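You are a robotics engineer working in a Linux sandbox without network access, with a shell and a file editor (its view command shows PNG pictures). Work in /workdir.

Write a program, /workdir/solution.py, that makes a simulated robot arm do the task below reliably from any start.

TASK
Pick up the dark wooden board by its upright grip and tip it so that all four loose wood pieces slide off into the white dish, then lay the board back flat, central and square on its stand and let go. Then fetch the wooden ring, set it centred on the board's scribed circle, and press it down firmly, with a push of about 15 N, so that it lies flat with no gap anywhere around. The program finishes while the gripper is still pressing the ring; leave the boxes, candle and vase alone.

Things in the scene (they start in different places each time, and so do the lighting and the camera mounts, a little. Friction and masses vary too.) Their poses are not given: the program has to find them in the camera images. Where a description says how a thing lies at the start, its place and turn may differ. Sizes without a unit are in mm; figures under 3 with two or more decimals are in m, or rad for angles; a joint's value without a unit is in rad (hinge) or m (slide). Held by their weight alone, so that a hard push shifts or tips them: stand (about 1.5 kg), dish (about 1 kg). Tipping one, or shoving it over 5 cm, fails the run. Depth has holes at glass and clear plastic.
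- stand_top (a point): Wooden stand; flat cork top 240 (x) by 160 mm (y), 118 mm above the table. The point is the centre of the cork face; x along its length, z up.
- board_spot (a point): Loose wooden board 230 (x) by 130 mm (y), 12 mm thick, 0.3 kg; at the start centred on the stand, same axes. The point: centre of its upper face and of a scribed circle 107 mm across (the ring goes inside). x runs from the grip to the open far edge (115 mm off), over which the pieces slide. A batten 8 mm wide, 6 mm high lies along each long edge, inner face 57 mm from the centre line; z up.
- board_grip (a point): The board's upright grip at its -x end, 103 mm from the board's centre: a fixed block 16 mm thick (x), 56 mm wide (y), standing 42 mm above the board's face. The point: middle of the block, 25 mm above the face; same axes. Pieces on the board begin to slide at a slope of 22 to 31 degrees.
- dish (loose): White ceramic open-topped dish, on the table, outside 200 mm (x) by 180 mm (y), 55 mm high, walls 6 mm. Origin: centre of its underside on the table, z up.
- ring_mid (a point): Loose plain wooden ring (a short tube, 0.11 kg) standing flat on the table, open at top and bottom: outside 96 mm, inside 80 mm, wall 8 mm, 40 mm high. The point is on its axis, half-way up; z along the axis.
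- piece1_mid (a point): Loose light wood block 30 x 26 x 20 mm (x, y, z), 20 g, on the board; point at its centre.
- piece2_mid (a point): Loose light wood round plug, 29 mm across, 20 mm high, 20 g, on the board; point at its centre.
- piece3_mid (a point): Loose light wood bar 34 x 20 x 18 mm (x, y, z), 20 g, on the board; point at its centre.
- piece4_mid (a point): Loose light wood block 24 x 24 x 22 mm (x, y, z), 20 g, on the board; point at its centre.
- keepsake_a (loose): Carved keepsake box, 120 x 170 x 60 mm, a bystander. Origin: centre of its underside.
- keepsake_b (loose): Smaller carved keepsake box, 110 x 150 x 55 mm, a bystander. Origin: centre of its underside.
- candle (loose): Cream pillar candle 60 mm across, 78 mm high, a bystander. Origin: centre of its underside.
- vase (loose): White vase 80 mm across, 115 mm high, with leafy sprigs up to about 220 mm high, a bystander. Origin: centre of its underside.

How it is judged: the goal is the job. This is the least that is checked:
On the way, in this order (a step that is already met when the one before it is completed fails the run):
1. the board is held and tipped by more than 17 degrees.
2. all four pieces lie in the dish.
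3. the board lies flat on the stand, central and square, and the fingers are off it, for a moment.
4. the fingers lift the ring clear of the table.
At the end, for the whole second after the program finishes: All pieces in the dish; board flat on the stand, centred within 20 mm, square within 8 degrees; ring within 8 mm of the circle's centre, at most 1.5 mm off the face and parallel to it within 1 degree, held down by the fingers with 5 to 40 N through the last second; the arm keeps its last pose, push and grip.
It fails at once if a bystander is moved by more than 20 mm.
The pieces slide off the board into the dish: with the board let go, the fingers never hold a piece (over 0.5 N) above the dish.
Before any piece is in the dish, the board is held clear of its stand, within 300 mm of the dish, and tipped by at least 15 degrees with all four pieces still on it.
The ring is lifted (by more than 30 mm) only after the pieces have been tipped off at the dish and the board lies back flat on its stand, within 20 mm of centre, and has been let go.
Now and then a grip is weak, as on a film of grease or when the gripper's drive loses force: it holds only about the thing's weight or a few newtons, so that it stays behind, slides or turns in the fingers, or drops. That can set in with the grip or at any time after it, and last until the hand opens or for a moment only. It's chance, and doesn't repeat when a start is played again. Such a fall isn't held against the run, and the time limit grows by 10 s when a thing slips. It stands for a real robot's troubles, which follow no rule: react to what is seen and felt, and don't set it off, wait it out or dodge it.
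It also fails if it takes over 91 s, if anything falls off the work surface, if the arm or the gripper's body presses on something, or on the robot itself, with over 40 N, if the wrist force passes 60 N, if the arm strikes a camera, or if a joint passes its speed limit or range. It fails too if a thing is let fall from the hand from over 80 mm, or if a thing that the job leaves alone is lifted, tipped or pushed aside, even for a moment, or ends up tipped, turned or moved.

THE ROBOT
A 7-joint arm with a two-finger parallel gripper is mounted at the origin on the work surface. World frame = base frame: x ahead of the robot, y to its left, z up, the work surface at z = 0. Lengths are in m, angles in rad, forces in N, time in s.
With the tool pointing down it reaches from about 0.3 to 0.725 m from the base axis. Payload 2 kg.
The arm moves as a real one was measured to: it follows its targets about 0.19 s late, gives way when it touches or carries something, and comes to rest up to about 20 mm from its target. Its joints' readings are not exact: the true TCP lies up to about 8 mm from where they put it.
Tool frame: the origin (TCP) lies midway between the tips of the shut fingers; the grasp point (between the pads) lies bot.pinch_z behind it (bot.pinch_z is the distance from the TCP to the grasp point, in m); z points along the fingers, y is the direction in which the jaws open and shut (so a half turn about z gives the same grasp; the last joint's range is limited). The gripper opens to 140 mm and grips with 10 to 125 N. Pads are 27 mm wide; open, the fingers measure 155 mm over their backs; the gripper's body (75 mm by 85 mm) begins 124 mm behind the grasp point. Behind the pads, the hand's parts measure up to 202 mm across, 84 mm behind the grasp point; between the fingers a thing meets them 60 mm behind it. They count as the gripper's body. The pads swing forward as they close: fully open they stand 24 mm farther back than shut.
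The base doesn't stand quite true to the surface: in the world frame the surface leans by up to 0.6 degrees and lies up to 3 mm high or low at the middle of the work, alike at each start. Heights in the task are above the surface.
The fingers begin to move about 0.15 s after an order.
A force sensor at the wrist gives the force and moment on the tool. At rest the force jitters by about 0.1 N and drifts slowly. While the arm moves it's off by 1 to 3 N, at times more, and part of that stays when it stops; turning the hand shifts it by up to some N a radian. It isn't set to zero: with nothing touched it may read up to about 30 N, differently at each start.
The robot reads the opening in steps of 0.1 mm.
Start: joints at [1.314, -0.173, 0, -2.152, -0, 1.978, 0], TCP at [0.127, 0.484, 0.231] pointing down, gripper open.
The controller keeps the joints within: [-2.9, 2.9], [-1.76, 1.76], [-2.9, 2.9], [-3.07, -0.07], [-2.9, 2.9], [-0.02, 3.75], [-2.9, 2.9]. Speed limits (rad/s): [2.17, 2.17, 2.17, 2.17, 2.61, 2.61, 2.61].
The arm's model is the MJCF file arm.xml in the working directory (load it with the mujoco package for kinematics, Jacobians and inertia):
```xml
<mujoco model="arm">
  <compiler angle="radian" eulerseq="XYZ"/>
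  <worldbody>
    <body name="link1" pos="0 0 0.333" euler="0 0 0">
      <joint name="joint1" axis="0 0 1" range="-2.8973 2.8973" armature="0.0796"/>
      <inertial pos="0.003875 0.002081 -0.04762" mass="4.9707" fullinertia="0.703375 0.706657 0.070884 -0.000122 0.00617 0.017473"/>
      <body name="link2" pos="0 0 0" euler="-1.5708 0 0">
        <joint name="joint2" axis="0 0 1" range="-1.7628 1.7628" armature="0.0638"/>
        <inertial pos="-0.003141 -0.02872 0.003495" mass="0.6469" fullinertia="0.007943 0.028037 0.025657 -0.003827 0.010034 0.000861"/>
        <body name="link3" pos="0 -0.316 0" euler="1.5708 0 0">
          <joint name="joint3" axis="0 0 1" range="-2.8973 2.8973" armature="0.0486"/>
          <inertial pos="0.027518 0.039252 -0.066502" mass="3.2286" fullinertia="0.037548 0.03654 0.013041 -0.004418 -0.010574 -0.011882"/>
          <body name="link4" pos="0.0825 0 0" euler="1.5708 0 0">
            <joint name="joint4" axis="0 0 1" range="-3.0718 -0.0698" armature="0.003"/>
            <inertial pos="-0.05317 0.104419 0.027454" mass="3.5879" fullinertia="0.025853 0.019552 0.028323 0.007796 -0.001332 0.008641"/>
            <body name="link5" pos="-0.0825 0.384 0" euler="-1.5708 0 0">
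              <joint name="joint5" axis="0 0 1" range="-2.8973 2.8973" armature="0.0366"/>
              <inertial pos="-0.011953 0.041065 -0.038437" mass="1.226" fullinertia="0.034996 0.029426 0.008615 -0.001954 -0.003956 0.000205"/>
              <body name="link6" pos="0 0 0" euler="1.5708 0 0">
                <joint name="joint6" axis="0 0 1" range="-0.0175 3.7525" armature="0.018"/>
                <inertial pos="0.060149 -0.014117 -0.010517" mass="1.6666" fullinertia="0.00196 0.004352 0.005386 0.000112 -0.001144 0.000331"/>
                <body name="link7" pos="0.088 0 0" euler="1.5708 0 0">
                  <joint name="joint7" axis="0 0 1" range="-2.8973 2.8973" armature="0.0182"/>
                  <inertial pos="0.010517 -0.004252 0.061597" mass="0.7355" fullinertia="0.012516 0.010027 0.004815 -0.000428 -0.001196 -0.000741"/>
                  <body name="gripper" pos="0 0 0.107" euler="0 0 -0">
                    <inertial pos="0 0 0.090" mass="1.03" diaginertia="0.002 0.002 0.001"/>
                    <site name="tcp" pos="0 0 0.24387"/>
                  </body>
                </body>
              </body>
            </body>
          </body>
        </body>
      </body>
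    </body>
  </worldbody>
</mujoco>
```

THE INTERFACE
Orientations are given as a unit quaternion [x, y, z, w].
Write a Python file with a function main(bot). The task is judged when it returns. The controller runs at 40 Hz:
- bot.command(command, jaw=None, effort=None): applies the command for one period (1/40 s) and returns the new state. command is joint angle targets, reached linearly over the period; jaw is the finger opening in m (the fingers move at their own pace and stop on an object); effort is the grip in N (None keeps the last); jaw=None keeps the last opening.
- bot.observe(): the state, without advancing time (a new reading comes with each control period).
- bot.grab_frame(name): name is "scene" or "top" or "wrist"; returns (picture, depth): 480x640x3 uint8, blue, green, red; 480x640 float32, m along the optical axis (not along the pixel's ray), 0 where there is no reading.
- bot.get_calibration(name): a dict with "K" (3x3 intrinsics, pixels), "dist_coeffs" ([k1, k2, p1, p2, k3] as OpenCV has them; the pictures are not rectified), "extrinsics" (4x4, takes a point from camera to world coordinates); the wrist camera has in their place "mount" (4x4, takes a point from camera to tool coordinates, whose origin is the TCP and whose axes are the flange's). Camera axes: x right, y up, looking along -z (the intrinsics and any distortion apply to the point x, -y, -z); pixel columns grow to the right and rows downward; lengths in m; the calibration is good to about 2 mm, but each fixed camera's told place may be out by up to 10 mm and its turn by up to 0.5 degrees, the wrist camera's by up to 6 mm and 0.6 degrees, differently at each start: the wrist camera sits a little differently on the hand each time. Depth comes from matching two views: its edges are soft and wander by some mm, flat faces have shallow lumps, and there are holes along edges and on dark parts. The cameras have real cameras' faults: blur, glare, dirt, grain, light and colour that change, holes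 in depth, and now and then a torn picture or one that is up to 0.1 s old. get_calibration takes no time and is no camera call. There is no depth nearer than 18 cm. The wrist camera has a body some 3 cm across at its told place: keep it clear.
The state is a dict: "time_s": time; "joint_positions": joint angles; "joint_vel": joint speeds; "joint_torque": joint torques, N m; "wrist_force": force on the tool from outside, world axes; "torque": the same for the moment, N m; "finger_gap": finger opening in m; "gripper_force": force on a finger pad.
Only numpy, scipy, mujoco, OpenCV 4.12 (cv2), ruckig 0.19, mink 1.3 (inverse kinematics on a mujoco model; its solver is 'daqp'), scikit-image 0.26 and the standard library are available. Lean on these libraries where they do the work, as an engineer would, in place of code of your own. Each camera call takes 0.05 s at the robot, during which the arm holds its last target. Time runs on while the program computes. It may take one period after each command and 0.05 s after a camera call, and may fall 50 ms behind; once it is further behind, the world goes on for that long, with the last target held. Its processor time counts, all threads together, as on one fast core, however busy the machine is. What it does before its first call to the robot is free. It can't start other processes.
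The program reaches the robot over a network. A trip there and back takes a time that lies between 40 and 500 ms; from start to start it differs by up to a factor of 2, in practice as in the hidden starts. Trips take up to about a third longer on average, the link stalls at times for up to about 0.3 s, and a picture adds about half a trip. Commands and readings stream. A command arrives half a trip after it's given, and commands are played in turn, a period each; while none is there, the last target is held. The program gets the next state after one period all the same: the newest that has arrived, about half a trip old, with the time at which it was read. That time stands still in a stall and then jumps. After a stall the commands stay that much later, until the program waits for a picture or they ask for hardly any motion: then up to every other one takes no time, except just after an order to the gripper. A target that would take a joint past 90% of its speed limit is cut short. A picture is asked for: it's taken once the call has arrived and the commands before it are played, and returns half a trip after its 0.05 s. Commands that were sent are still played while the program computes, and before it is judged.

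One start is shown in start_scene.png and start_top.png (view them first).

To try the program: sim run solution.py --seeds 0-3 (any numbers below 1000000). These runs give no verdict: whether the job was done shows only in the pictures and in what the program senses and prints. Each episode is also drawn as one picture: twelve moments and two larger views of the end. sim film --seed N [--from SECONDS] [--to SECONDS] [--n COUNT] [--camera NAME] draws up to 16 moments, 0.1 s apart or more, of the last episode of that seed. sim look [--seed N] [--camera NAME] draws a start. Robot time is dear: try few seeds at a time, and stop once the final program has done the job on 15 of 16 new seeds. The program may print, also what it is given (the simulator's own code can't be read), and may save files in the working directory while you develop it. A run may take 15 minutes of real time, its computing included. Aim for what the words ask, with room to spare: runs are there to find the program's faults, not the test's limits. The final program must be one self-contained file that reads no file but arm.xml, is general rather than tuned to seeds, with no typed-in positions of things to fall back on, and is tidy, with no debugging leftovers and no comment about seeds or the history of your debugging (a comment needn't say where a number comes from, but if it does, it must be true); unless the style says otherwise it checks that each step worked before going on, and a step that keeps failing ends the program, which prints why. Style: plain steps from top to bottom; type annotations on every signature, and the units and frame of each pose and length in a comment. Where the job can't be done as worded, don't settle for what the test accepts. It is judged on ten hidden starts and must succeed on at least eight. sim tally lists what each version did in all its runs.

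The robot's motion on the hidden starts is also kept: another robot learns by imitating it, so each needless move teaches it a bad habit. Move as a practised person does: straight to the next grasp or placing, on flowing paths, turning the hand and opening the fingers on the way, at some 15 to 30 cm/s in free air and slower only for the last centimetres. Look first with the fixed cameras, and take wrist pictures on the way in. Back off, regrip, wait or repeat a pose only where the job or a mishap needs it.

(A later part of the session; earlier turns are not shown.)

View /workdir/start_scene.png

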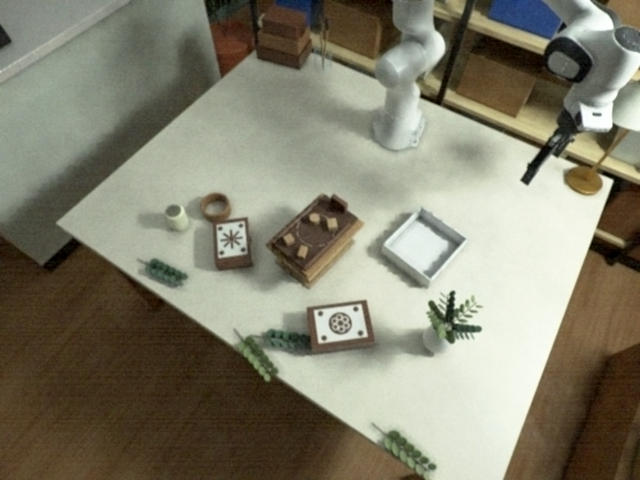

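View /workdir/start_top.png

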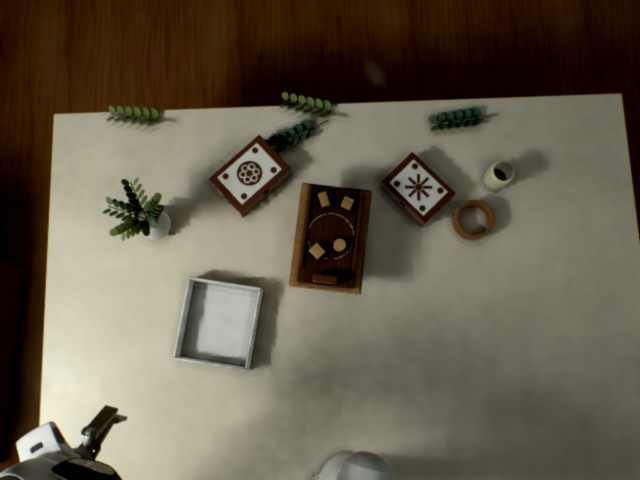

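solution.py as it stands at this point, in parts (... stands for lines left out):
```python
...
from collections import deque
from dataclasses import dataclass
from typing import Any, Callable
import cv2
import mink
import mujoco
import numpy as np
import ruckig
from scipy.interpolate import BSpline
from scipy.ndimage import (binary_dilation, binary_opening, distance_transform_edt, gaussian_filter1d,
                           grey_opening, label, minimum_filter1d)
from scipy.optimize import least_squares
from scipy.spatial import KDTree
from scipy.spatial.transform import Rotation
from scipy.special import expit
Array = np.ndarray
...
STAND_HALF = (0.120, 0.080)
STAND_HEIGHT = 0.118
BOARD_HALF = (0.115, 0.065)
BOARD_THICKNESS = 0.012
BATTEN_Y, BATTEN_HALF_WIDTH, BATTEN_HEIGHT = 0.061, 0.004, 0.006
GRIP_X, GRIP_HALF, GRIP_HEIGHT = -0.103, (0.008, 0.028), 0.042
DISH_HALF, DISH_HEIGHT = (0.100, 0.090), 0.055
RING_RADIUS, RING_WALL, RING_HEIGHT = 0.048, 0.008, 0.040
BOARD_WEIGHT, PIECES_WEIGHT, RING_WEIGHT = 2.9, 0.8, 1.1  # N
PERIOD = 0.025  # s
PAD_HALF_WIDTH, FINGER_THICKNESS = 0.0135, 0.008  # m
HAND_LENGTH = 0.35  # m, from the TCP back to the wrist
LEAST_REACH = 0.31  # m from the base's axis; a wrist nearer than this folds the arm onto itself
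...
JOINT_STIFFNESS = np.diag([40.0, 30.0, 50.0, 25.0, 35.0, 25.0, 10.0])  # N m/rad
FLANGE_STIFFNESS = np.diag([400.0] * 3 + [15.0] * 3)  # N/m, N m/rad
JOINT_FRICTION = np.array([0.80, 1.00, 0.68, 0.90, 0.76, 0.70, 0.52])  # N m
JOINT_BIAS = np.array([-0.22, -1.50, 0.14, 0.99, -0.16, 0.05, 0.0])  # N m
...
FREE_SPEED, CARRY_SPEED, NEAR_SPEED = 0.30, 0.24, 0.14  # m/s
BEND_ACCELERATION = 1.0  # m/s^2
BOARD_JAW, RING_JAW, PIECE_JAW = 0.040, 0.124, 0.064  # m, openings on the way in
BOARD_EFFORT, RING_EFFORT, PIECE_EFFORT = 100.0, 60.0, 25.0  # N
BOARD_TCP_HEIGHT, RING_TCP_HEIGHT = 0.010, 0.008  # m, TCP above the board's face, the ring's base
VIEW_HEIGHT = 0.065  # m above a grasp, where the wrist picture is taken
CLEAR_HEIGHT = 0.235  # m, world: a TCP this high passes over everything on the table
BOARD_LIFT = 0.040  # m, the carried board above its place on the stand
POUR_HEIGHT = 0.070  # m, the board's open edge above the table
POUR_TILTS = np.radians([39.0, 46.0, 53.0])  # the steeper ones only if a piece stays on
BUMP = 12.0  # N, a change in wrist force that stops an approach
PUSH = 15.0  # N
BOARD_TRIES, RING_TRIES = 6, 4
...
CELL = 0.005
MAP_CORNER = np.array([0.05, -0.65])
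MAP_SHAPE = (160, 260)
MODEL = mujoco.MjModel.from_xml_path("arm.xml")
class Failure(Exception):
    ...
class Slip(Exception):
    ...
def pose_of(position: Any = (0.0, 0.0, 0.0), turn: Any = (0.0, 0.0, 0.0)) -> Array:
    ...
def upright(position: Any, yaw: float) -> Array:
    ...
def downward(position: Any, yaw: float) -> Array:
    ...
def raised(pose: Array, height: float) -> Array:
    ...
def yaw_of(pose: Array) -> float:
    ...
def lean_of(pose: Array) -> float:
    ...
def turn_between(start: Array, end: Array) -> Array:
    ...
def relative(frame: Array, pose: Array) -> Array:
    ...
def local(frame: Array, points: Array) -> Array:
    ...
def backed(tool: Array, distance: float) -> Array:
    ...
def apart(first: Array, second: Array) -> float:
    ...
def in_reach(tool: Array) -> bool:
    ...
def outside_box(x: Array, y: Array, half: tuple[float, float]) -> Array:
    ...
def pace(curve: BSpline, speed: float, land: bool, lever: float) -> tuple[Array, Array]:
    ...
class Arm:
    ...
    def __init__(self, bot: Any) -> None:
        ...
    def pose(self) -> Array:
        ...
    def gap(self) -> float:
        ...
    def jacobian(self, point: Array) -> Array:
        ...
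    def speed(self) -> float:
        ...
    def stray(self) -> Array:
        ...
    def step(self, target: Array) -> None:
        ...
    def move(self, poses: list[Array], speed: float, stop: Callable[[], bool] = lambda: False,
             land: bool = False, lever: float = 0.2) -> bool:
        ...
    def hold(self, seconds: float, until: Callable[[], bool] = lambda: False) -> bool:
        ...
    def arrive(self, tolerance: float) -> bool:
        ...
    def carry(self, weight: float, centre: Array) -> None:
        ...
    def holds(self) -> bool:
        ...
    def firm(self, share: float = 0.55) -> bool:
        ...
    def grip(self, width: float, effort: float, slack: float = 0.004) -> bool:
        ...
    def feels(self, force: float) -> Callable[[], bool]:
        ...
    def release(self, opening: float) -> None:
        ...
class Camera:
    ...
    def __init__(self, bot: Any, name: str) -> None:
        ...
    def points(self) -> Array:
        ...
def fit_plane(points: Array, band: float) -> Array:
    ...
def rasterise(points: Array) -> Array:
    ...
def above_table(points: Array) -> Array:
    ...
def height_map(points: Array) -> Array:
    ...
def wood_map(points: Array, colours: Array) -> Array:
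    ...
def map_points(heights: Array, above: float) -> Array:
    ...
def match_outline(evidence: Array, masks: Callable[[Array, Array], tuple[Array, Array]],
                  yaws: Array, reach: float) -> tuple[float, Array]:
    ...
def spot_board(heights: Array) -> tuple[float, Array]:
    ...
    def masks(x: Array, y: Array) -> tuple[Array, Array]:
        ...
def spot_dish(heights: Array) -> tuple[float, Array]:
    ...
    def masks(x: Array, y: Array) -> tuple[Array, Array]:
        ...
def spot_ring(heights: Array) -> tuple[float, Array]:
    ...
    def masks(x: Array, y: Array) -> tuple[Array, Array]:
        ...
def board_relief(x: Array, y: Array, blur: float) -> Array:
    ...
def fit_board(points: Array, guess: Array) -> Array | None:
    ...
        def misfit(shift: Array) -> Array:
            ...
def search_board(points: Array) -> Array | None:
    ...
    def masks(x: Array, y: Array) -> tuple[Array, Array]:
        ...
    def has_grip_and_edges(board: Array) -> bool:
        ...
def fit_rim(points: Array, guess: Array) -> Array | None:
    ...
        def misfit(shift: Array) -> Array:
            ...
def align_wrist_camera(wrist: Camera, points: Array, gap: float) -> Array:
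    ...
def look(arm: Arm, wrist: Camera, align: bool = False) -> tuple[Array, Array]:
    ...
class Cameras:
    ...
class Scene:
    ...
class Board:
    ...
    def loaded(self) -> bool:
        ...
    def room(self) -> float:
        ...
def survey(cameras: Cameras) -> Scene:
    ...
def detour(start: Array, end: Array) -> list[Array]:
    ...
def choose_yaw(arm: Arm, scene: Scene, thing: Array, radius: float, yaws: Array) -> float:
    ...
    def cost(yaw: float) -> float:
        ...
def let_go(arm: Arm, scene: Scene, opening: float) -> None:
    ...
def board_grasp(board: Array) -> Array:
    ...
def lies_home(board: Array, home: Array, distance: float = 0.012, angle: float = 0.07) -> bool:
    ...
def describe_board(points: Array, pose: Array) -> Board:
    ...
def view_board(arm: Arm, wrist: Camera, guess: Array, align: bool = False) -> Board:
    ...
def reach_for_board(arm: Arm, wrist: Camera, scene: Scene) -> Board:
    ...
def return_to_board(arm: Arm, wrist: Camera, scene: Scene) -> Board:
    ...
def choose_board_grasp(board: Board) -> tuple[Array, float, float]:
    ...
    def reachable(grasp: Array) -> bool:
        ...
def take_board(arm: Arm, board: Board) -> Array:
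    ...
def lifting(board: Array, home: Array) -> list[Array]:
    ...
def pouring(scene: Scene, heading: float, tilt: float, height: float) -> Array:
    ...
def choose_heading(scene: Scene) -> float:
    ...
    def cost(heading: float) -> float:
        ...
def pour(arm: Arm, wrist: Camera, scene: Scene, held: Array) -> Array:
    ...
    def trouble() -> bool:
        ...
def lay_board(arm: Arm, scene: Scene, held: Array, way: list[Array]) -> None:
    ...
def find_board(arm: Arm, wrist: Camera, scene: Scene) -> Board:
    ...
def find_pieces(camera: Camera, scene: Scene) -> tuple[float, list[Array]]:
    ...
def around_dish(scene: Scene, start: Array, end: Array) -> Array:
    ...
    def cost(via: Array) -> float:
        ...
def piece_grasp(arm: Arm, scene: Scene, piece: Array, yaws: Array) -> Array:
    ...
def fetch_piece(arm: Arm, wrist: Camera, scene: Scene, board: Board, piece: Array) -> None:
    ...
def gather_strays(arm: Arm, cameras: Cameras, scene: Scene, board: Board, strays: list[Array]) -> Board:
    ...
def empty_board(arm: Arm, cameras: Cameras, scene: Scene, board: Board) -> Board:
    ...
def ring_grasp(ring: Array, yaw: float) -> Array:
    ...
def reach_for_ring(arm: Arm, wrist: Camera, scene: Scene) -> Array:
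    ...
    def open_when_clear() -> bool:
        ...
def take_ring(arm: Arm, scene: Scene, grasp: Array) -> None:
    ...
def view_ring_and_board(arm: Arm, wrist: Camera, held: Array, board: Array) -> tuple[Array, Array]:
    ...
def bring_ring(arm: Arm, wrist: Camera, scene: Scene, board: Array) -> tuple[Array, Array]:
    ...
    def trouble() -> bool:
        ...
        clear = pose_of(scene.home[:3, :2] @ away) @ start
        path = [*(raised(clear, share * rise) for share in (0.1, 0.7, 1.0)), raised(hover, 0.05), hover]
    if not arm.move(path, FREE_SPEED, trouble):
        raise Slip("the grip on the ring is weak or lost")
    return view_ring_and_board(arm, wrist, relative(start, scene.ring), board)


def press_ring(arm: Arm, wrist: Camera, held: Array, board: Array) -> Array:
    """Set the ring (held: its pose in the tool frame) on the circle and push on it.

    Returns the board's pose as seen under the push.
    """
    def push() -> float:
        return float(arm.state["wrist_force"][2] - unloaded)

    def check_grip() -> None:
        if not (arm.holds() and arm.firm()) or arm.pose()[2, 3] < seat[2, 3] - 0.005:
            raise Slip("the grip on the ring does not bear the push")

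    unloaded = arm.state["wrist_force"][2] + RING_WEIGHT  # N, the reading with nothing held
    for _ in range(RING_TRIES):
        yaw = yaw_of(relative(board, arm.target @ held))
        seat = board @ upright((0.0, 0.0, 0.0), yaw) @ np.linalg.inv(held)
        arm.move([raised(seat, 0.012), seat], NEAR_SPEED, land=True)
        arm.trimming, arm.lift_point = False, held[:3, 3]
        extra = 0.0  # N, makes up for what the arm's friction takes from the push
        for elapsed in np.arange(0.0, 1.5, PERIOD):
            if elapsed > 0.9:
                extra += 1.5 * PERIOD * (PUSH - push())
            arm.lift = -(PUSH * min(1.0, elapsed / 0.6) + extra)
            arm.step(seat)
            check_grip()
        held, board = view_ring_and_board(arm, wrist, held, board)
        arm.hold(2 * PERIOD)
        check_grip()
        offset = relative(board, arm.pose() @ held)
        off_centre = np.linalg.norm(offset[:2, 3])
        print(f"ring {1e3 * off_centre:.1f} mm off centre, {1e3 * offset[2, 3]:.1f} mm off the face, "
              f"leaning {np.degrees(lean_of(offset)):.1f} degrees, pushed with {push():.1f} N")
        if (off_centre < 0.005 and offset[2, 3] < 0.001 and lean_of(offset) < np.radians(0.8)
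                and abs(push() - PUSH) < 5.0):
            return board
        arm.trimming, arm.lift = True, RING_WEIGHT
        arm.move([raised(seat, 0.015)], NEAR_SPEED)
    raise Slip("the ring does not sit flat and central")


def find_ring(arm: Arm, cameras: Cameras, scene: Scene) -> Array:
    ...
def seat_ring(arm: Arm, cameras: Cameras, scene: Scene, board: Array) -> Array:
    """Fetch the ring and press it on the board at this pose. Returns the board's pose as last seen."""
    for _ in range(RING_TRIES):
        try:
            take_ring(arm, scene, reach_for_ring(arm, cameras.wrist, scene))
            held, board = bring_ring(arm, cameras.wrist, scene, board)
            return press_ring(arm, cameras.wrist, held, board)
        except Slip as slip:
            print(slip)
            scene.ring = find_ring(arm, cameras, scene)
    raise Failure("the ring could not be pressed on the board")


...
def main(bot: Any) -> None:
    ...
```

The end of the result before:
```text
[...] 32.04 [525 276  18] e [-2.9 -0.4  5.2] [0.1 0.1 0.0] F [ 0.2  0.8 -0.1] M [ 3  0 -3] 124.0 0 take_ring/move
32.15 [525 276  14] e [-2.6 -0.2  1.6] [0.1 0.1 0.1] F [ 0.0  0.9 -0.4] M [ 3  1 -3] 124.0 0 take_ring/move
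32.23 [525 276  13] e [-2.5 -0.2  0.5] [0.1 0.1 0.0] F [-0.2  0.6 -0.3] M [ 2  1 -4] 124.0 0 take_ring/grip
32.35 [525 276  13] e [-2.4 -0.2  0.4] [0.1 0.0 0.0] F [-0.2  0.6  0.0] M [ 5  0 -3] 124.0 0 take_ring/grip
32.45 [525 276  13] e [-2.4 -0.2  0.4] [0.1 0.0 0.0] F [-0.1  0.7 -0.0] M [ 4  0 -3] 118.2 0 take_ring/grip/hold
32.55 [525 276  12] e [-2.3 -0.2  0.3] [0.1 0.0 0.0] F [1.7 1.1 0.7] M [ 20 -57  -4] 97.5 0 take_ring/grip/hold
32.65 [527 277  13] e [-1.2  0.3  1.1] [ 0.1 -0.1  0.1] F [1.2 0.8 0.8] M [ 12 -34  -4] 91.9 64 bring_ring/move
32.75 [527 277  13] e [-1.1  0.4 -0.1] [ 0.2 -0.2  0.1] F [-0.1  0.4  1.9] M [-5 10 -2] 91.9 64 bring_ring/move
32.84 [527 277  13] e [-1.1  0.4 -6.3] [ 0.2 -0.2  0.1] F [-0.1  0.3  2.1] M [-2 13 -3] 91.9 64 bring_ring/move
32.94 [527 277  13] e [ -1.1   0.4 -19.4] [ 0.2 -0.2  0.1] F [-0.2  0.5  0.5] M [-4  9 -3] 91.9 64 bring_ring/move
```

```bash
cd /workdir; python - <<'E'
import pickle,glob,numpy as np
for f in sorted(glob.glob('data/r_*')):
    L=pickle.load(open(f,'rb'))['L'];o=[]
    for ph in ('pour/','lay_board/move','bring_ring/move','press_ring'):
        g=np.array([l['gripper_force'] for l in L if ph in l['ph'] and l['jaw']==0]);o.append(np.sort(g)[[0,3]].round().tolist() if len(g)>3 else None)
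    print(f,o)
E
sed -i "/print('DEV/d" solution.py; awk 'length>115{print FILENAME": "FNR": "length}' solution.py; wc -l solution.py; sed -n 1,520p solution.py
```

```text
data/r_12518.pkl [[98.0, 98.0], [99.0, 99.0], [65.0, 65.0], [65.0, 65.0]]
data/r_17098.pkl [[98.0, 98.0], [98.0, 98.0], [65.0, 65.0], [65.0, 65.0]]
data/r_35899.pkl [[99.0, 99.0], [99.0, 99.0], [65.0, 65.0], [65.0, 65.0]]
data/r_37177.pkl [[98.0, 98.0], [99.0, 99.0], [0.0, 0.0], [67.0, 67.0]]
data/r_41209.pkl [[98.0, 98.0], [99.0, 99.0], [65.0, 65.0], [65.0, 65.0]]
data/r_56493.pkl [[0.0, 0.0], [98.0, 98.0], [64.0, 64.0], [64.0, 64.0]]
data/r_66687.pkl [[98.0, 98.0], [99.0, 99.0], [66.0, 66.0], [66.0, 66.0]]
data/r_67006.pkl [[97.0, 97.0], [98.0, 98.0], [27.0, 27.0], [64.0, 64.0]]
data/r_74653.pkl [[98.0, 98.0], [0.0, 0.0], [0.0, 0.0], [67.0, 67.0]]
data/r_85954.pkl [[0.0, 0.0], [98.0, 98.0], [64.0, 64.0], [64.0, 64.0]]
data/r_91277.pkl [[0.0, 0.0], [98.0, 98.0], [55.0, 64.0], [0.0, 64.0]]
data/r_9225.pkl [[77.0, 77.0], [97.0, 97.0], [63.0, 63.0], [66.0, 66.0]]
data/r_92330.pkl [[98.0, 98.0], [98.0, 98.0], [66.0, 66.0], [66.0, 66.0]]
1129 solution.py
"""Tip the pieces off the board into the dish, lay the board back, press the ring on it.

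Lengths are in m, angles in rad, forces in N, times in s. A pose is a 4x4 matrix that takes
points from a thing's own frame to the world (robot base) frame, unless its comment names
another frame. Own frames:
  tool   origin at the TCP, z along the fingers, y the way the jaws open
  board  origin at the centre of the scribed circle, x from the grip to the open edge, z up
  ring   origin at the centre of its underside, z up its axis
  dish   origin at the centre of its underside, x along its length, z up
"""
from collections import deque
from dataclasses import dataclass
from typing import Any, Callable

import cv2
import mink
import mujoco
import numpy as np
import ruckig
from scipy.interpolate import BSpline
from scipy.ndimage import (binary_dilation, binary_opening, distance_transform_edt, gaussian_filter1d,
                           grey_opening, label, minimum_filter1d)
from scipy.optimize import least_squares
from scipy.spatial import KDTree
from scipy.spatial.transform import Rotation
from scipy.special import expit

Array = np.ndarray

# The things (m, each in its own frame).
STAND_HALF = (0.120, 0.080)
STAND_HEIGHT = 0.118
BOARD_HALF = (0.115, 0.065)
BOARD_THICKNESS = 0.012
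BATTEN_Y, BATTEN_HALF_WIDTH, BATTEN_HEIGHT = 0.061, 0.004, 0.006
GRIP_X, GRIP_HALF, GRIP_HEIGHT = -0.103, (0.008, 0.028), 0.042
DISH_HALF, DISH_HEIGHT = (0.100, 0.090), 0.055
RING_RADIUS, RING_WALL, RING_HEIGHT = 0.048, 0.008, 0.040
BOARD_WEIGHT, PIECES_WEIGHT, RING_WEIGHT = 2.9, 0.8, 1.1  # N

PERIOD = 0.025  # s
PAD_HALF_WIDTH, FINGER_THICKNESS = 0.0135, 0.008  # m
HAND_LENGTH = 0.35  # m, from the TCP back to the wrist
LEAST_REACH = 0.31  # m from the base's axis; a wrist nearer than this folds the arm onto itself

# The arm, fitted to logs of its motion: a spring at each joint and one at the flange pull it
# towards its target, against dry friction and a steady torque error.
JOINT_STIFFNESS = np.diag([40.0, 30.0, 50.0, 25.0, 35.0, 25.0, 10.0])  # N m/rad
FLANGE_STIFFNESS = np.diag([400.0] * 3 + [15.0] * 3)  # N/m, N m/rad
JOINT_FRICTION = np.array([0.80, 1.00, 0.68, 0.90, 0.76, 0.70, 0.52])  # N m
JOINT_BIAS = np.array([-0.22, -1.50, 0.14, 0.99, -0.16, 0.05, 0.0])  # N m

# How the job is done.
FREE_SPEED, CARRY_SPEED, NEAR_SPEED = 0.30, 0.24, 0.14  # m/s
BEND_ACCELERATION = 1.0  # m/s^2
BOARD_JAW, RING_JAW, PIECE_JAW = 0.040, 0.124, 0.064  # m, openings on the way in
BOARD_EFFORT, RING_EFFORT, PIECE_EFFORT = 100.0, 60.0, 25.0  # N
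BOARD_TCP_HEIGHT, RING_TCP_HEIGHT = 0.010, 0.008  # m, TCP above the board's face, the ring's base
VIEW_HEIGHT = 0.065  # m above a grasp, where the wrist picture is taken
CLEAR_HEIGHT = 0.235  # m, world: a TCP this high passes over everything on the table
BOARD_LIFT = 0.040  # m, the carried board above its place on the stand
POUR_HEIGHT = 0.070  # m, the board's open edge above the table
POUR_TILTS = np.radians([39.0, 46.0, 53.0])  # the steeper ones only if a piece stays on
BUMP = 12.0  # N, a change in wrist force that stops an approach
PUSH = 15.0  # N
BOARD_TRIES, RING_TRIES = 6, 4

# The height map: cell size (m), corner (m, world x and y) and number of cells along x and y.
CELL = 0.005
MAP_CORNER = np.array([0.05, -0.65])
MAP_SHAPE = (160, 260)

MODEL = mujoco.MjModel.from_xml_path("arm.xml")


class Failure(Exception):
    """A step cannot be done; the text says why."""


class Slip(Exception):
    """A grip did not take or did not hold; the step can be tried again."""


# ------------------------------------------------------------------------------ geometry

def pose_of(position: Any = (0.0, 0.0, 0.0), turn: Any = (0.0, 0.0, 0.0)) -> Array:
    """Pose from a position (m) and a rotation vector (rad), both in the parent frame."""
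    pose = np.eye(4)
    pose[:3, :3] = Rotation.from_rotvec(turn).as_matrix()
    pose[:3, 3] = position
    return pose


def upright(position: Any, yaw: float) -> Array:
    """Pose at a position (m, parent frame) with z up and x turned by yaw (rad)."""
    return pose_of(position, (0.0, 0.0, yaw))


def downward(position: Any, yaw: float) -> Array:
    """Pose at a position (m, parent frame) with z down and x turned by yaw (rad)."""
    return upright(position, yaw) @ pose_of(turn=(np.pi, 0.0, 0.0))


def raised(pose: Array, height: float) -> Array:
    """The pose moved by height (m) along the world's z."""
    return pose_of((0.0, 0.0, height)) @ pose


def yaw_of(pose: Array) -> float:
    """Heading of the pose's x axis about the parent's z (rad)."""
    return float(np.arctan2(pose[1, 0], pose[0, 0]))


def lean_of(pose: Array) -> float:
    """Angle between the pose's z axis and the parent's (rad)."""
    return float(np.arccos(np.clip(pose[2, 2], -1.0, 1.0)))


def turn_between(start: Array, end: Array) -> Array:
    """Rotation vector (rad, parent frame) that takes one pose's axes to the other's."""
    return Rotation.from_matrix(end[:3, :3] @ start[:3, :3].T).as_rotvec()


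def relative(frame: Array, pose: Array) -> Array:
    """The pose expressed in the given frame; both come in the same parent frame."""
    return np.linalg.inv(frame) @ pose


def local(frame: Array, points: Array) -> Array:
    """Points (m, parent frame) expressed in the given frame."""
    return (points - frame[:3, 3]) @ frame[:3, :3]


def backed(tool: Array, distance: float) -> Array:
    """The tool pose drawn back along the fingers by distance (m)."""
    return tool @ pose_of((0.0, 0.0, -distance))


def apart(first: Array, second: Array) -> float:
    """Horizontal distance (m) between two poses."""
    return float(np.linalg.norm(first[:2, 3] - second[:2, 3]))


def in_reach(tool: Array) -> bool:
    """Whether a tool pose leaves the wrist far enough from the base."""
    return bool(np.linalg.norm(backed(tool, HAND_LENGTH)[:2, 3]) > LEAST_REACH)


def outside_box(x: Array, y: Array, half: tuple[float, float]) -> Array:
    """How far (m) points lie outside a centred rectangle; negative inside."""
    return np.maximum(np.abs(x) - half[0], np.abs(y) - half[1])


# ------------------------------------------------------------------------------ motion

def pace(curve: BSpline, speed: float, land: bool, lever: float) -> tuple[Array, Array]:
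    """Spline parameters and the path length (m) up to each, stretched where it must go slower.

    Running along the stretched length at speed (m/s) eases the bends and, with land, the end.
    """
    weights = np.array([1, 1, 1, lever, lever, lever])
    shares = np.linspace(0.0, 1.0, 400)
    lengths = np.r_[0.0, np.cumsum(np.linalg.norm(np.diff(curve(shares), axis=0) * weights, axis=1))]
    even, step = np.linspace(0.0, lengths[-1] + 1e-6, 300, retstep=True)
    shares = np.interp(even, lengths, shares)
    bend = np.linalg.norm(np.diff(curve(shares)[:, :3], 2, axis=0), axis=1) / step ** 2  # 1/m
    limit = np.minimum(speed, np.sqrt(BEND_ACCELERATION / (np.pad(bend, 1) + 1e-6)))
    window = min(0.012 / step, 50.0)
    limit = gaussian_filter1d(minimum_filter1d(limit, int(2 * window) + 1), window)
    if land:
        limit = np.minimum(limit, 0.04 + 3.0 * (even[-1] - even))
    return shares, np.r_[0.0, np.cumsum(step * speed / limit[1:])]


class Arm:
    """Follows tool paths, making up for the arm's friction, sag and load."""

    def __init__(self, bot: Any) -> None:
        self.bot = bot
        self.state = bot.observe()
        self.wanted = mink.Configuration(MODEL, self.state["joint_positions"])
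        self.measured = mink.Configuration(MODEL)
        self.reach_task = mink.FrameTask("tcp", "site", 1.0, 0.3, lm_damping=1e-3)
        self.elbow_task = mink.PostureTask(MODEL, [1e-3, 1e-3, 2e-2, 1e-3, 1e-3, 1e-3, 1e-3])
        self.limits = [mink.ConfigurationLimit(MODEL, min_distance_from_limits=0.06)]
        self.target = self.pose()  # where the tool is meant to be
        self.trail = deque([self.wanted.q] * 24, maxlen=24)  # recent wanted joints (rad)
        self.drag = np.zeros(7)  # -1 to 1: the way each joint last moved
        self.trim = np.zeros(7)  # N m, learnt from what error remains
        self.trimming = True  # off while the tool rests on something
        self.surge = np.zeros(7)  # rad/s^2, the wanted joints' smoothed acceleration
        self.lift = 0.0  # N, the upward force to exert: a load's weight, or minus a push
        self.lift_point = np.zeros(3)  # m, tool frame: where that force acts
        self.jaw: float | None = None  # m
        self.effort = BOARD_EFFORT  # N
        self.width, self.slack = 0.0, 0.0  # m: of the thing gripped, and how sure that is

    def pose(self) -> Array:
        """Tool pose by the joints' readings."""
        self.measured.update(self.state["joint_positions"])
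        return self.measured.get_transform_frame_to_world("tcp", "site").as_matrix()

    def gap(self) -> float:
        """Finger opening (m)."""
        return float(self.state["finger_gap"])

    def jacobian(self, point: Array) -> Array:
        """6x7 Jacobian, world axes, of a point (m, world) that moves with the tool."""
        jacobian = np.zeros((6, 7))
        mujoco.mj_jac(MODEL, self.wanted.data, jacobian[:3], jacobian[3:], point,
                      MODEL.body("gripper").id)
        return jacobian

    def speed(self) -> float:
        """Measured speed of the TCP (m/s)."""
        return float(np.linalg.norm(self.jacobian(self.target[:3, 3])[:3] @ self.state["joint_vel"]))

    def stray(self) -> Array:
        """Joint error (rad) to the nearest point of the recent path, so lag does not count."""
        trail = np.array(self.trail)
        errors, steps = trail[:-1] - self.state["joint_positions"], np.diff(trail, axis=0)
        share = -(errors * steps).sum(1) / ((steps ** 2).sum(1) + 1e-12)
        errors += np.clip(share, 0.0, 1.0)[:, None] * steps
        return errors[np.argmin((errors ** 2).sum(1))]

    def step(self, target: Array) -> None:
        """Spend one period steering the tool to a pose."""
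        self.target = target
        before = self.wanted.q
        self.reach_task.set_target(mink.SE3.from_matrix(target))
        self.elbow_task.set_target(before * [1, 1, 0, 1, 1, 1, 1])
        for _ in range(2):
            change = mink.solve_ik(self.wanted, [self.reach_task, self.elbow_task], 1.0, "daqp",
                                   1e-6, limits=self.limits)
            self.wanted.integrate_inplace(change, 1.0)
        joints = self.wanted.q
        self.trail.append(joints)
        if abs(joints[2]) > 0.8 or np.linalg.norm(self.reach_task.compute_error(self.wanted)[:3]) > 0.02:
            raise Failure(f"the place {np.round(target[:3, 3], 2)} is out of the arm's reach")

        flange = self.jacobian(self.wanted.data.body("gripper").xpos)
        stiffness = JOINT_STIFFNESS + flange.T @ FLANGE_STIFFNESS @ flange
        self.drag = np.clip(self.drag + (joints - before) / 0.002, -1.0, 1.0)
        if self.trimming:
            rush = np.linalg.norm(joints - self.trail[-16]) / (15 * PERIOD)  # rad/s
            calm = 1.0 / (1.0 + (rush / 0.15) ** 2)
            self.trim += PERIOD * (2.0 * calm * stiffness @ self.stray() - (1.0 - calm) * self.trim)
            self.trim = np.clip(self.trim, -1.5, 1.5)
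        self.surge += 0.4 * ((joints - 2 * before + self.trail[-3]) / PERIOD ** 2 - self.surge)
        torque = (JOINT_FRICTION * self.drag + JOINT_BIAS + self.trim
                  + 0.8 * self.wanted.get_inertia_matrix() @ self.surge
                  + self.jacobian(target[:3, :3] @ self.lift_point + target[:3, 3])[2] * self.lift)
        lead = (joints - before) * 0.09 / PERIOD  # rad, takes back part of the arm's lag
        self.state = self.bot.command(joints + lead + np.linalg.solve(stiffness, torque),
                                      self.jaw, self.effort)

    def move(self, poses: list[Array], speed: float, stop: Callable[[], bool] = lambda: False,
             land: bool = False, lever: float = 0.2) -> bool:
        """Flow past tool poses, rounding the corners, to rest at the last one.

        speed is in m/s, a turn counting as travel at the end of lever (m); land slows the last
        centimetres. If stop() turns true the arm brakes on its path and the result is False.
        """
        start = self.target
        corners = np.array([[*p[:3, 3], *turn_between(start, p)] for p in [start, *poses]])
        degree = min(2, len(poses))
        knots = np.pad(np.linspace(0.0, 1.0, len(corners) - degree + 1), degree, "edge")
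        curve = BSpline(knots, corners, degree)
        shares, lengths = pace(curve, speed, land, lever)

        timer, order, sample = ruckig.Ruckig(1, PERIOD), ruckig.InputParameter(1), ruckig.OutputParameter(1)
        order.current_position, order.target_position = [0.0], [lengths[-1]]
        order.max_velocity, order.max_acceleration, order.max_jerk = [speed], [0.7], [4.0]
        stopped, result = False, ruckig.Result.Working
        while result == ruckig.Result.Working:
            result = timer.update(order, sample)
            sample.pass_to_input(order)
            point = curve(np.interp(sample.new_position[0], lengths, shares))
            target = pose_of(turn=point[3:]) @ start
            target[:3, 3] = point[:3]
            self.step(target)
            if not stopped and stop():
                stopped = True
                order.control_interface = ruckig.ControlInterface.Velocity
                order.max_acceleration, order.max_jerk = [1.5], [15.0]
        return not stopped

    def hold(self, seconds: float, until: Callable[[], bool] = lambda: False) -> bool:
        """Keep the target for at most some seconds; True if until() came true."""
        for _ in range(round(seconds / PERIOD)):
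            if until():
                return True
            self.step(self.target)
        return False

    def arrive(self, tolerance: float) -> bool:
        """Let the lagging arm come within tolerance (m) of its target and slow down."""
        return self.hold(0.8, lambda: self.speed() < 0.05 and np.linalg.norm(
            self.pose()[:3, 3] - self.target[:3, 3]) < tolerance)

    def carry(self, weight: float, centre: Array) -> None:
        """Bear a weight (N) whose centre is at a point (m, world)."""
        self.lift, self.lift_point = weight, local(self.target, centre)

    def holds(self) -> bool:
        """Whether the fingers are still as far apart as the thing gripped; the pads give a little."""
        return -self.slack - 0.003 < self.gap() - self.width < self.slack

    def firm(self, share: float = 0.55) -> bool:
        """Whether the pads press with at least this share of the effort ordered."""
        return bool(self.state["gripper_force"] > share * self.effort)

    def grip(self, width: float, effort: float, slack: float = 0.004) -> bool:
        """Close softly with an effort (N); True if firm on a thing of this width, give or take slack (m)."""
        self.width, self.slack, self.effort, self.trimming = width, slack, effort, False
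        self.jaw = self.gap()
        while self.jaw > width - slack:
            self.jaw -= 0.006 if self.jaw > width + slack + 0.005 else 0.002
            self.step(self.target)
        self.jaw = 0.0
        return self.hold(1.2, lambda: self.holds() and self.firm(0.7))

    def feels(self, force: float) -> Callable[[], bool]:
        """A test of whether the wrist force has changed by more than force (N) since now."""
        before = self.state["wrist_force"].copy()
        return lambda: bool(np.linalg.norm(self.state["wrist_force"] - before) > force)

    def release(self, opening: float) -> None:
        """Open the fingers to an opening (m)."""
        self.jaw, self.lift = opening, 0.0
        if not self.hold(2.0, lambda: self.gap() > opening - 0.008):
            raise Failure("the fingers do not open")


# ------------------------------------------------------------------------------ seeing

class Camera:
    """Turns one camera's depth pictures into points."""

    def __init__(self, bot: Any, name: str) -> None:
        self.bot, self.name = bot, name
        calibration = bot.get_calibration(name)
        # The camera's pose: in the tool frame for the wrist camera, else in the world.
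        self.pose = np.array(calibration["mount" if name == "wrist" else "extrinsics"])
        self.stride = 2 if name == "wrist" else 1
        self.colours = np.zeros((0, 3))  # blue, green, red of each point last taken
        rows, columns = np.mgrid[0:480:self.stride, 0:640:self.stride]
        pixels = np.stack([columns, rows], -1).reshape(-1, 1, 2).astype(np.float32)
        flat = cv2.undistortPoints(pixels, calibration["K"], calibration["dist_coeffs"])[:, 0]
        self.rays = np.c_[flat[:, 0], -flat[:, 1], -np.ones(len(flat))]

    def points(self) -> Array:
        """Take a picture: Nx3 points (m), in the frame that self.pose is given in."""
        picture, depth = (image[::self.stride, ::self.stride] for image in self.bot.grab_frame(self.name))
        depth = depth.ravel()
        seen = depth > 0
        self.colours = picture.reshape(-1, 3)[seen]
        return (self.rays[seen] * depth[seen, None]) @ self.pose[:3, :3].T + self.pose[:3, 3]


def fit_plane(points: Array, band: float) -> Array:
    """(a, b, c) of the plane z = a x + b y + c (m) through the points within band (m) of it."""
    design = np.c_[points[:, :2], np.ones(len(points))]
    plane = np.array([0.0, 0.0, np.median(points[:, 2])])
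    for width in (3 * band, band, band):
        near = np.abs(points[:, 2] - design @ plane) < width
        plane = np.linalg.lstsq(design[near], points[near, 2], rcond=None)[0]
    return plane


def rasterise(points: Array) -> Array:
    """Map of the greatest z (m) of the points (m, world) in each cell; NaN where there is none."""
    cells = np.floor((points[:, :2] - MAP_CORNER) / CELL).astype(int)
    keep = ((cells >= 0) & (cells < MAP_SHAPE)).all(1)
    heights = np.full(MAP_SHAPE, np.nan, np.float32)
    np.fmax.at(heights, tuple(cells[keep].T), points[keep, 2])
    return heights


def above_table(points: Array) -> Array:
    """Points (m, world) with z turned into height above the table, which most of them lie on."""
    table = fit_plane(points[np.abs(points[:, 2]) < 0.04][::20], 0.008)
    return np.c_[points[:, :2], points[:, 2] - points[:, :2] @ table[:2] - table[2]]


def height_map(points: Array) -> Array:
    """Map of heights (m) above the table, from points (m, world); the arm is left out."""
    return rasterise(above_table(points[points[:, 2] < 0.25]))


def wood_map(points: Array, colours: Array) -> Array:
    """Map of the heights (m) above the table of those points (m, world) coloured like wood."""
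    points = above_table(points)
    warmth = np.log((colours[:, 2] + 8.0) / (colours[:, 0] + 8.0))
    table = np.median(warmth[np.abs(points[:, 2]) < 0.008][::20])
    return rasterise(points[(warmth > table + 0.15) & (points[:, 2] < 0.25)])


def map_points(heights: Array, above: float) -> Array:
    """Nx3 points (m, world) of the map cells that are higher than above (m)."""
    cells = np.argwhere(heights > above)
    return np.c_[MAP_CORNER + (cells + 0.5) * CELL, heights[tuple(cells.T)]]


def match_outline(evidence: Array, masks: Callable[[Array, Array], tuple[Array, Array]],
                  yaws: Array, reach: float) -> tuple[float, Array]:
    """Score (at most 1) and pose on the table of a shape's best match in a map of 0 to 1.

    masks(x, y) tells where, in the shape's frame (m), the map should be 1 and where 0;
    reach (m) is the shape's radius.
    """
    x, y = np.mgrid[-round(reach / CELL):round(reach / CELL) + 1,
                    -round(reach / CELL):round(reach / CELL) + 1] * CELL
    best = (-1.0, np.eye(4))
    for yaw in yaws:
        high, low = masks(x * np.cos(yaw) + y * np.sin(yaw), y * np.cos(yaw) - x * np.sin(yaw))
        scores = cv2.filter2D(evidence.astype(np.float32), -1, high / high.sum() - low / low.sum(),
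                              borderType=cv2.BORDER_CONSTANT)
        cell = np.array(np.unravel_index(scores.argmax(), scores.shape))
        if scores.max() > best[0]:
            best = (float(scores.max()), upright([*MAP_CORNER + (cell + 0.5) * CELL, 0.0], yaw))
    return best


def spot_board(heights: Array) -> tuple[float, Array]:
    """Score and rough pose of the board on its stand."""
    def masks(x: Array, y: Array) -> tuple[Array, Array]:
        outside = outside_box(x, y, STAND_HALF)
        return outside < 0, np.abs(outside - 0.012) < 0.012

    score, stand = match_outline(np.abs(heights - 0.14) < 0.04, masks,
                                 np.radians(np.arange(-90, 90, 7.5)), 0.17)
    board = raised(stand, STAND_HEIGHT + BOARD_THICKNESS)
    x, y, z = local(board, map_points(heights, STAND_HEIGHT)).T
    near_end, far_end = (np.sum((outside_box(x - end, y, (0.02, 0.03)) < 0) & (z > 0.028))
                         for end in (GRIP_X, -GRIP_X))
    return score, board @ upright((0, 0, 0), np.pi if far_end > near_end + 5 else 0.0)


def spot_dish(heights: Array) -> tuple[float, Array]:
    """Score and rough pose of the dish."""
    def masks(x: Array, y: Array) -> tuple[Array, Array]:
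        outside = outside_box(x, y, DISH_HALF)
        return np.abs(outside + 0.003) < 0.006, outside < -0.02

    return match_outline(np.nan_to_num(np.clip((heights - 0.012) / 0.015, 0, 1)), masks,
                         np.radians(np.arange(-90, 90, 6.0)), 0.14)


def spot_ring(heights: Array) -> tuple[float, Array]:
    """Score and rough pose of the ring, standing on the table or on anything else."""
    def masks(x: Array, y: Array) -> tuple[Array, Array]:
        outside = np.hypot(x, y) - RING_RADIUS
        return (np.abs(outside + RING_WALL / 2) < 0.005,
                (outside < -0.018) | (np.abs(outside - 0.016) < 0.006))

    nearest = distance_transform_edt(np.isnan(heights), return_distances=False, return_indices=True)
    filled = heights[tuple(nearest)]
    ground = grey_opening(filled, size=(7, 7))
    score, ring = match_outline(np.clip((filled - ground - 0.008) / 0.012, 0, 1), masks, np.zeros(1), 0.075)
    return score, raised(ring, float(ground[tuple(((ring[:2, 3] - MAP_CORNER) / CELL).astype(int))]))


def board_relief(x: Array, y: Array, blur: float) -> Array:
    """Height (m) of the board's top at x, y (m, board frame), its edges blurred by blur (m)."""
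    slab = expit(-outside_box(x, y, BOARD_HALF) / blur)
    battens = expit(-outside_box(x - 0.020, np.abs(y) - BATTEN_Y, (0.095, BATTEN_HALF_WIDTH)) / blur)
    grip = expit(-outside_box(x - GRIP_X, y, GRIP_HALF) / blur)
    return BOARD_THICKNESS * (slab - 1.0) + BATTEN_HEIGHT * battens + GRIP_HEIGHT * grip


def fit_board(points: Array, guess: Array) -> Array | None:
    """The board's pose from wrist points (m, world) near a guess; None if it is not there."""
    pose = guess
    seen = local(pose, points)
    face = seen[(outside_box(*seen.T[:2], BOARD_HALF) < -0.02) & (np.abs(seen[:, 2]) < 0.06)]
    if len(face) < 300:
        return None
    a, b, c = fit_plane(face, 0.003)
    pose = pose @ pose_of((0.0, 0.0, c), (np.arctan(b), -np.arctan(a), 0.0))
    for blur, margin, count in ((0.006, 0.04, 1200), (0.003, 0.02, 1500), (0.001, 0.01, 4000)):
        seen = local(pose, points)
        seen = seen[(outside_box(*seen.T[:2], BOARD_HALF) < margin)
                    & (np.abs(seen[:, 2] - 0.01) < 0.04)]
        seen = seen[::len(seen) // count + 1]

        def misfit(shift: Array) -> Array:
            x, y, z = local(upright((*shift[:2], 0.0), shift[2]), seen).T
            return np.maximum(z, -BOARD_THICKNESS) - board_relief(x, y, blur)

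        fit = least_squares(misfit, np.zeros(3), loss="cauchy", f_scale=blur + 0.001,
                            x_scale=[0.01, 0.01, 0.1], ftol=1e-4, max_nfev=15)
        pose = pose @ upright((*fit.x[:2], 0.0), fit.x[2])
    return pose if np.mean(np.abs(fit.fun) < 0.003) > 0.55 else None


def search_board(points: Array) -> Array | None:
    """The board's pose, wherever it lies face up among wrist points (m, world); else None."""
    def masks(x: Array, y: Array) -> tuple[Array, Array]:
        outside = outside_box(x, y, BOARD_HALF)
        return outside < -0.008, np.abs(outside - 0.012) < 0.008

    def has_grip_and_edges(board: Array) -> bool:
        x, y, z = local(board, points).T
        grip = z[outside_box(x - GRIP_X, y, GRIP_HALF) < -0.002]
        beyond = z[(np.abs(outside_box(x, y, BOARD_HALF) - 0.008) < 0.004) & (z < 0.06)]
        return (np.sum(np.abs(grip - GRIP_HEIGHT) < 0.004) > max(25, 0.4 * len(grip))
                and np.sum(beyond < -0.007) > 0.5 * len(beyond))

    random = np.random.default_rng(0)
    rest = points[np.abs(above_table(points)[:, 2] - 0.107) < 0.10][::3]
    for _ in range(7):  # the largest flat faces in turn, each found by RANSAC
        if len(rest) < 150:
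            break
        firsts = rest[random.integers(len(rest), size=150)]
        others = rest[KDTree(rest).query(firsts, 100)[1][:, random.integers(30, 100, size=2)]]
        normals = np.cross(others[:, 0] - firsts, others[:, 1] - firsts)
        normals /= np.copysign(np.linalg.norm(normals, axis=1) + 1e-12, normals[:, 2])[:, None]
        on_face = np.abs(rest @ normals.T - (firsts * normals).sum(1)) < 0.003
        best = np.argmax(on_face.sum(0) * (normals[:, 2] > 0.6))
```

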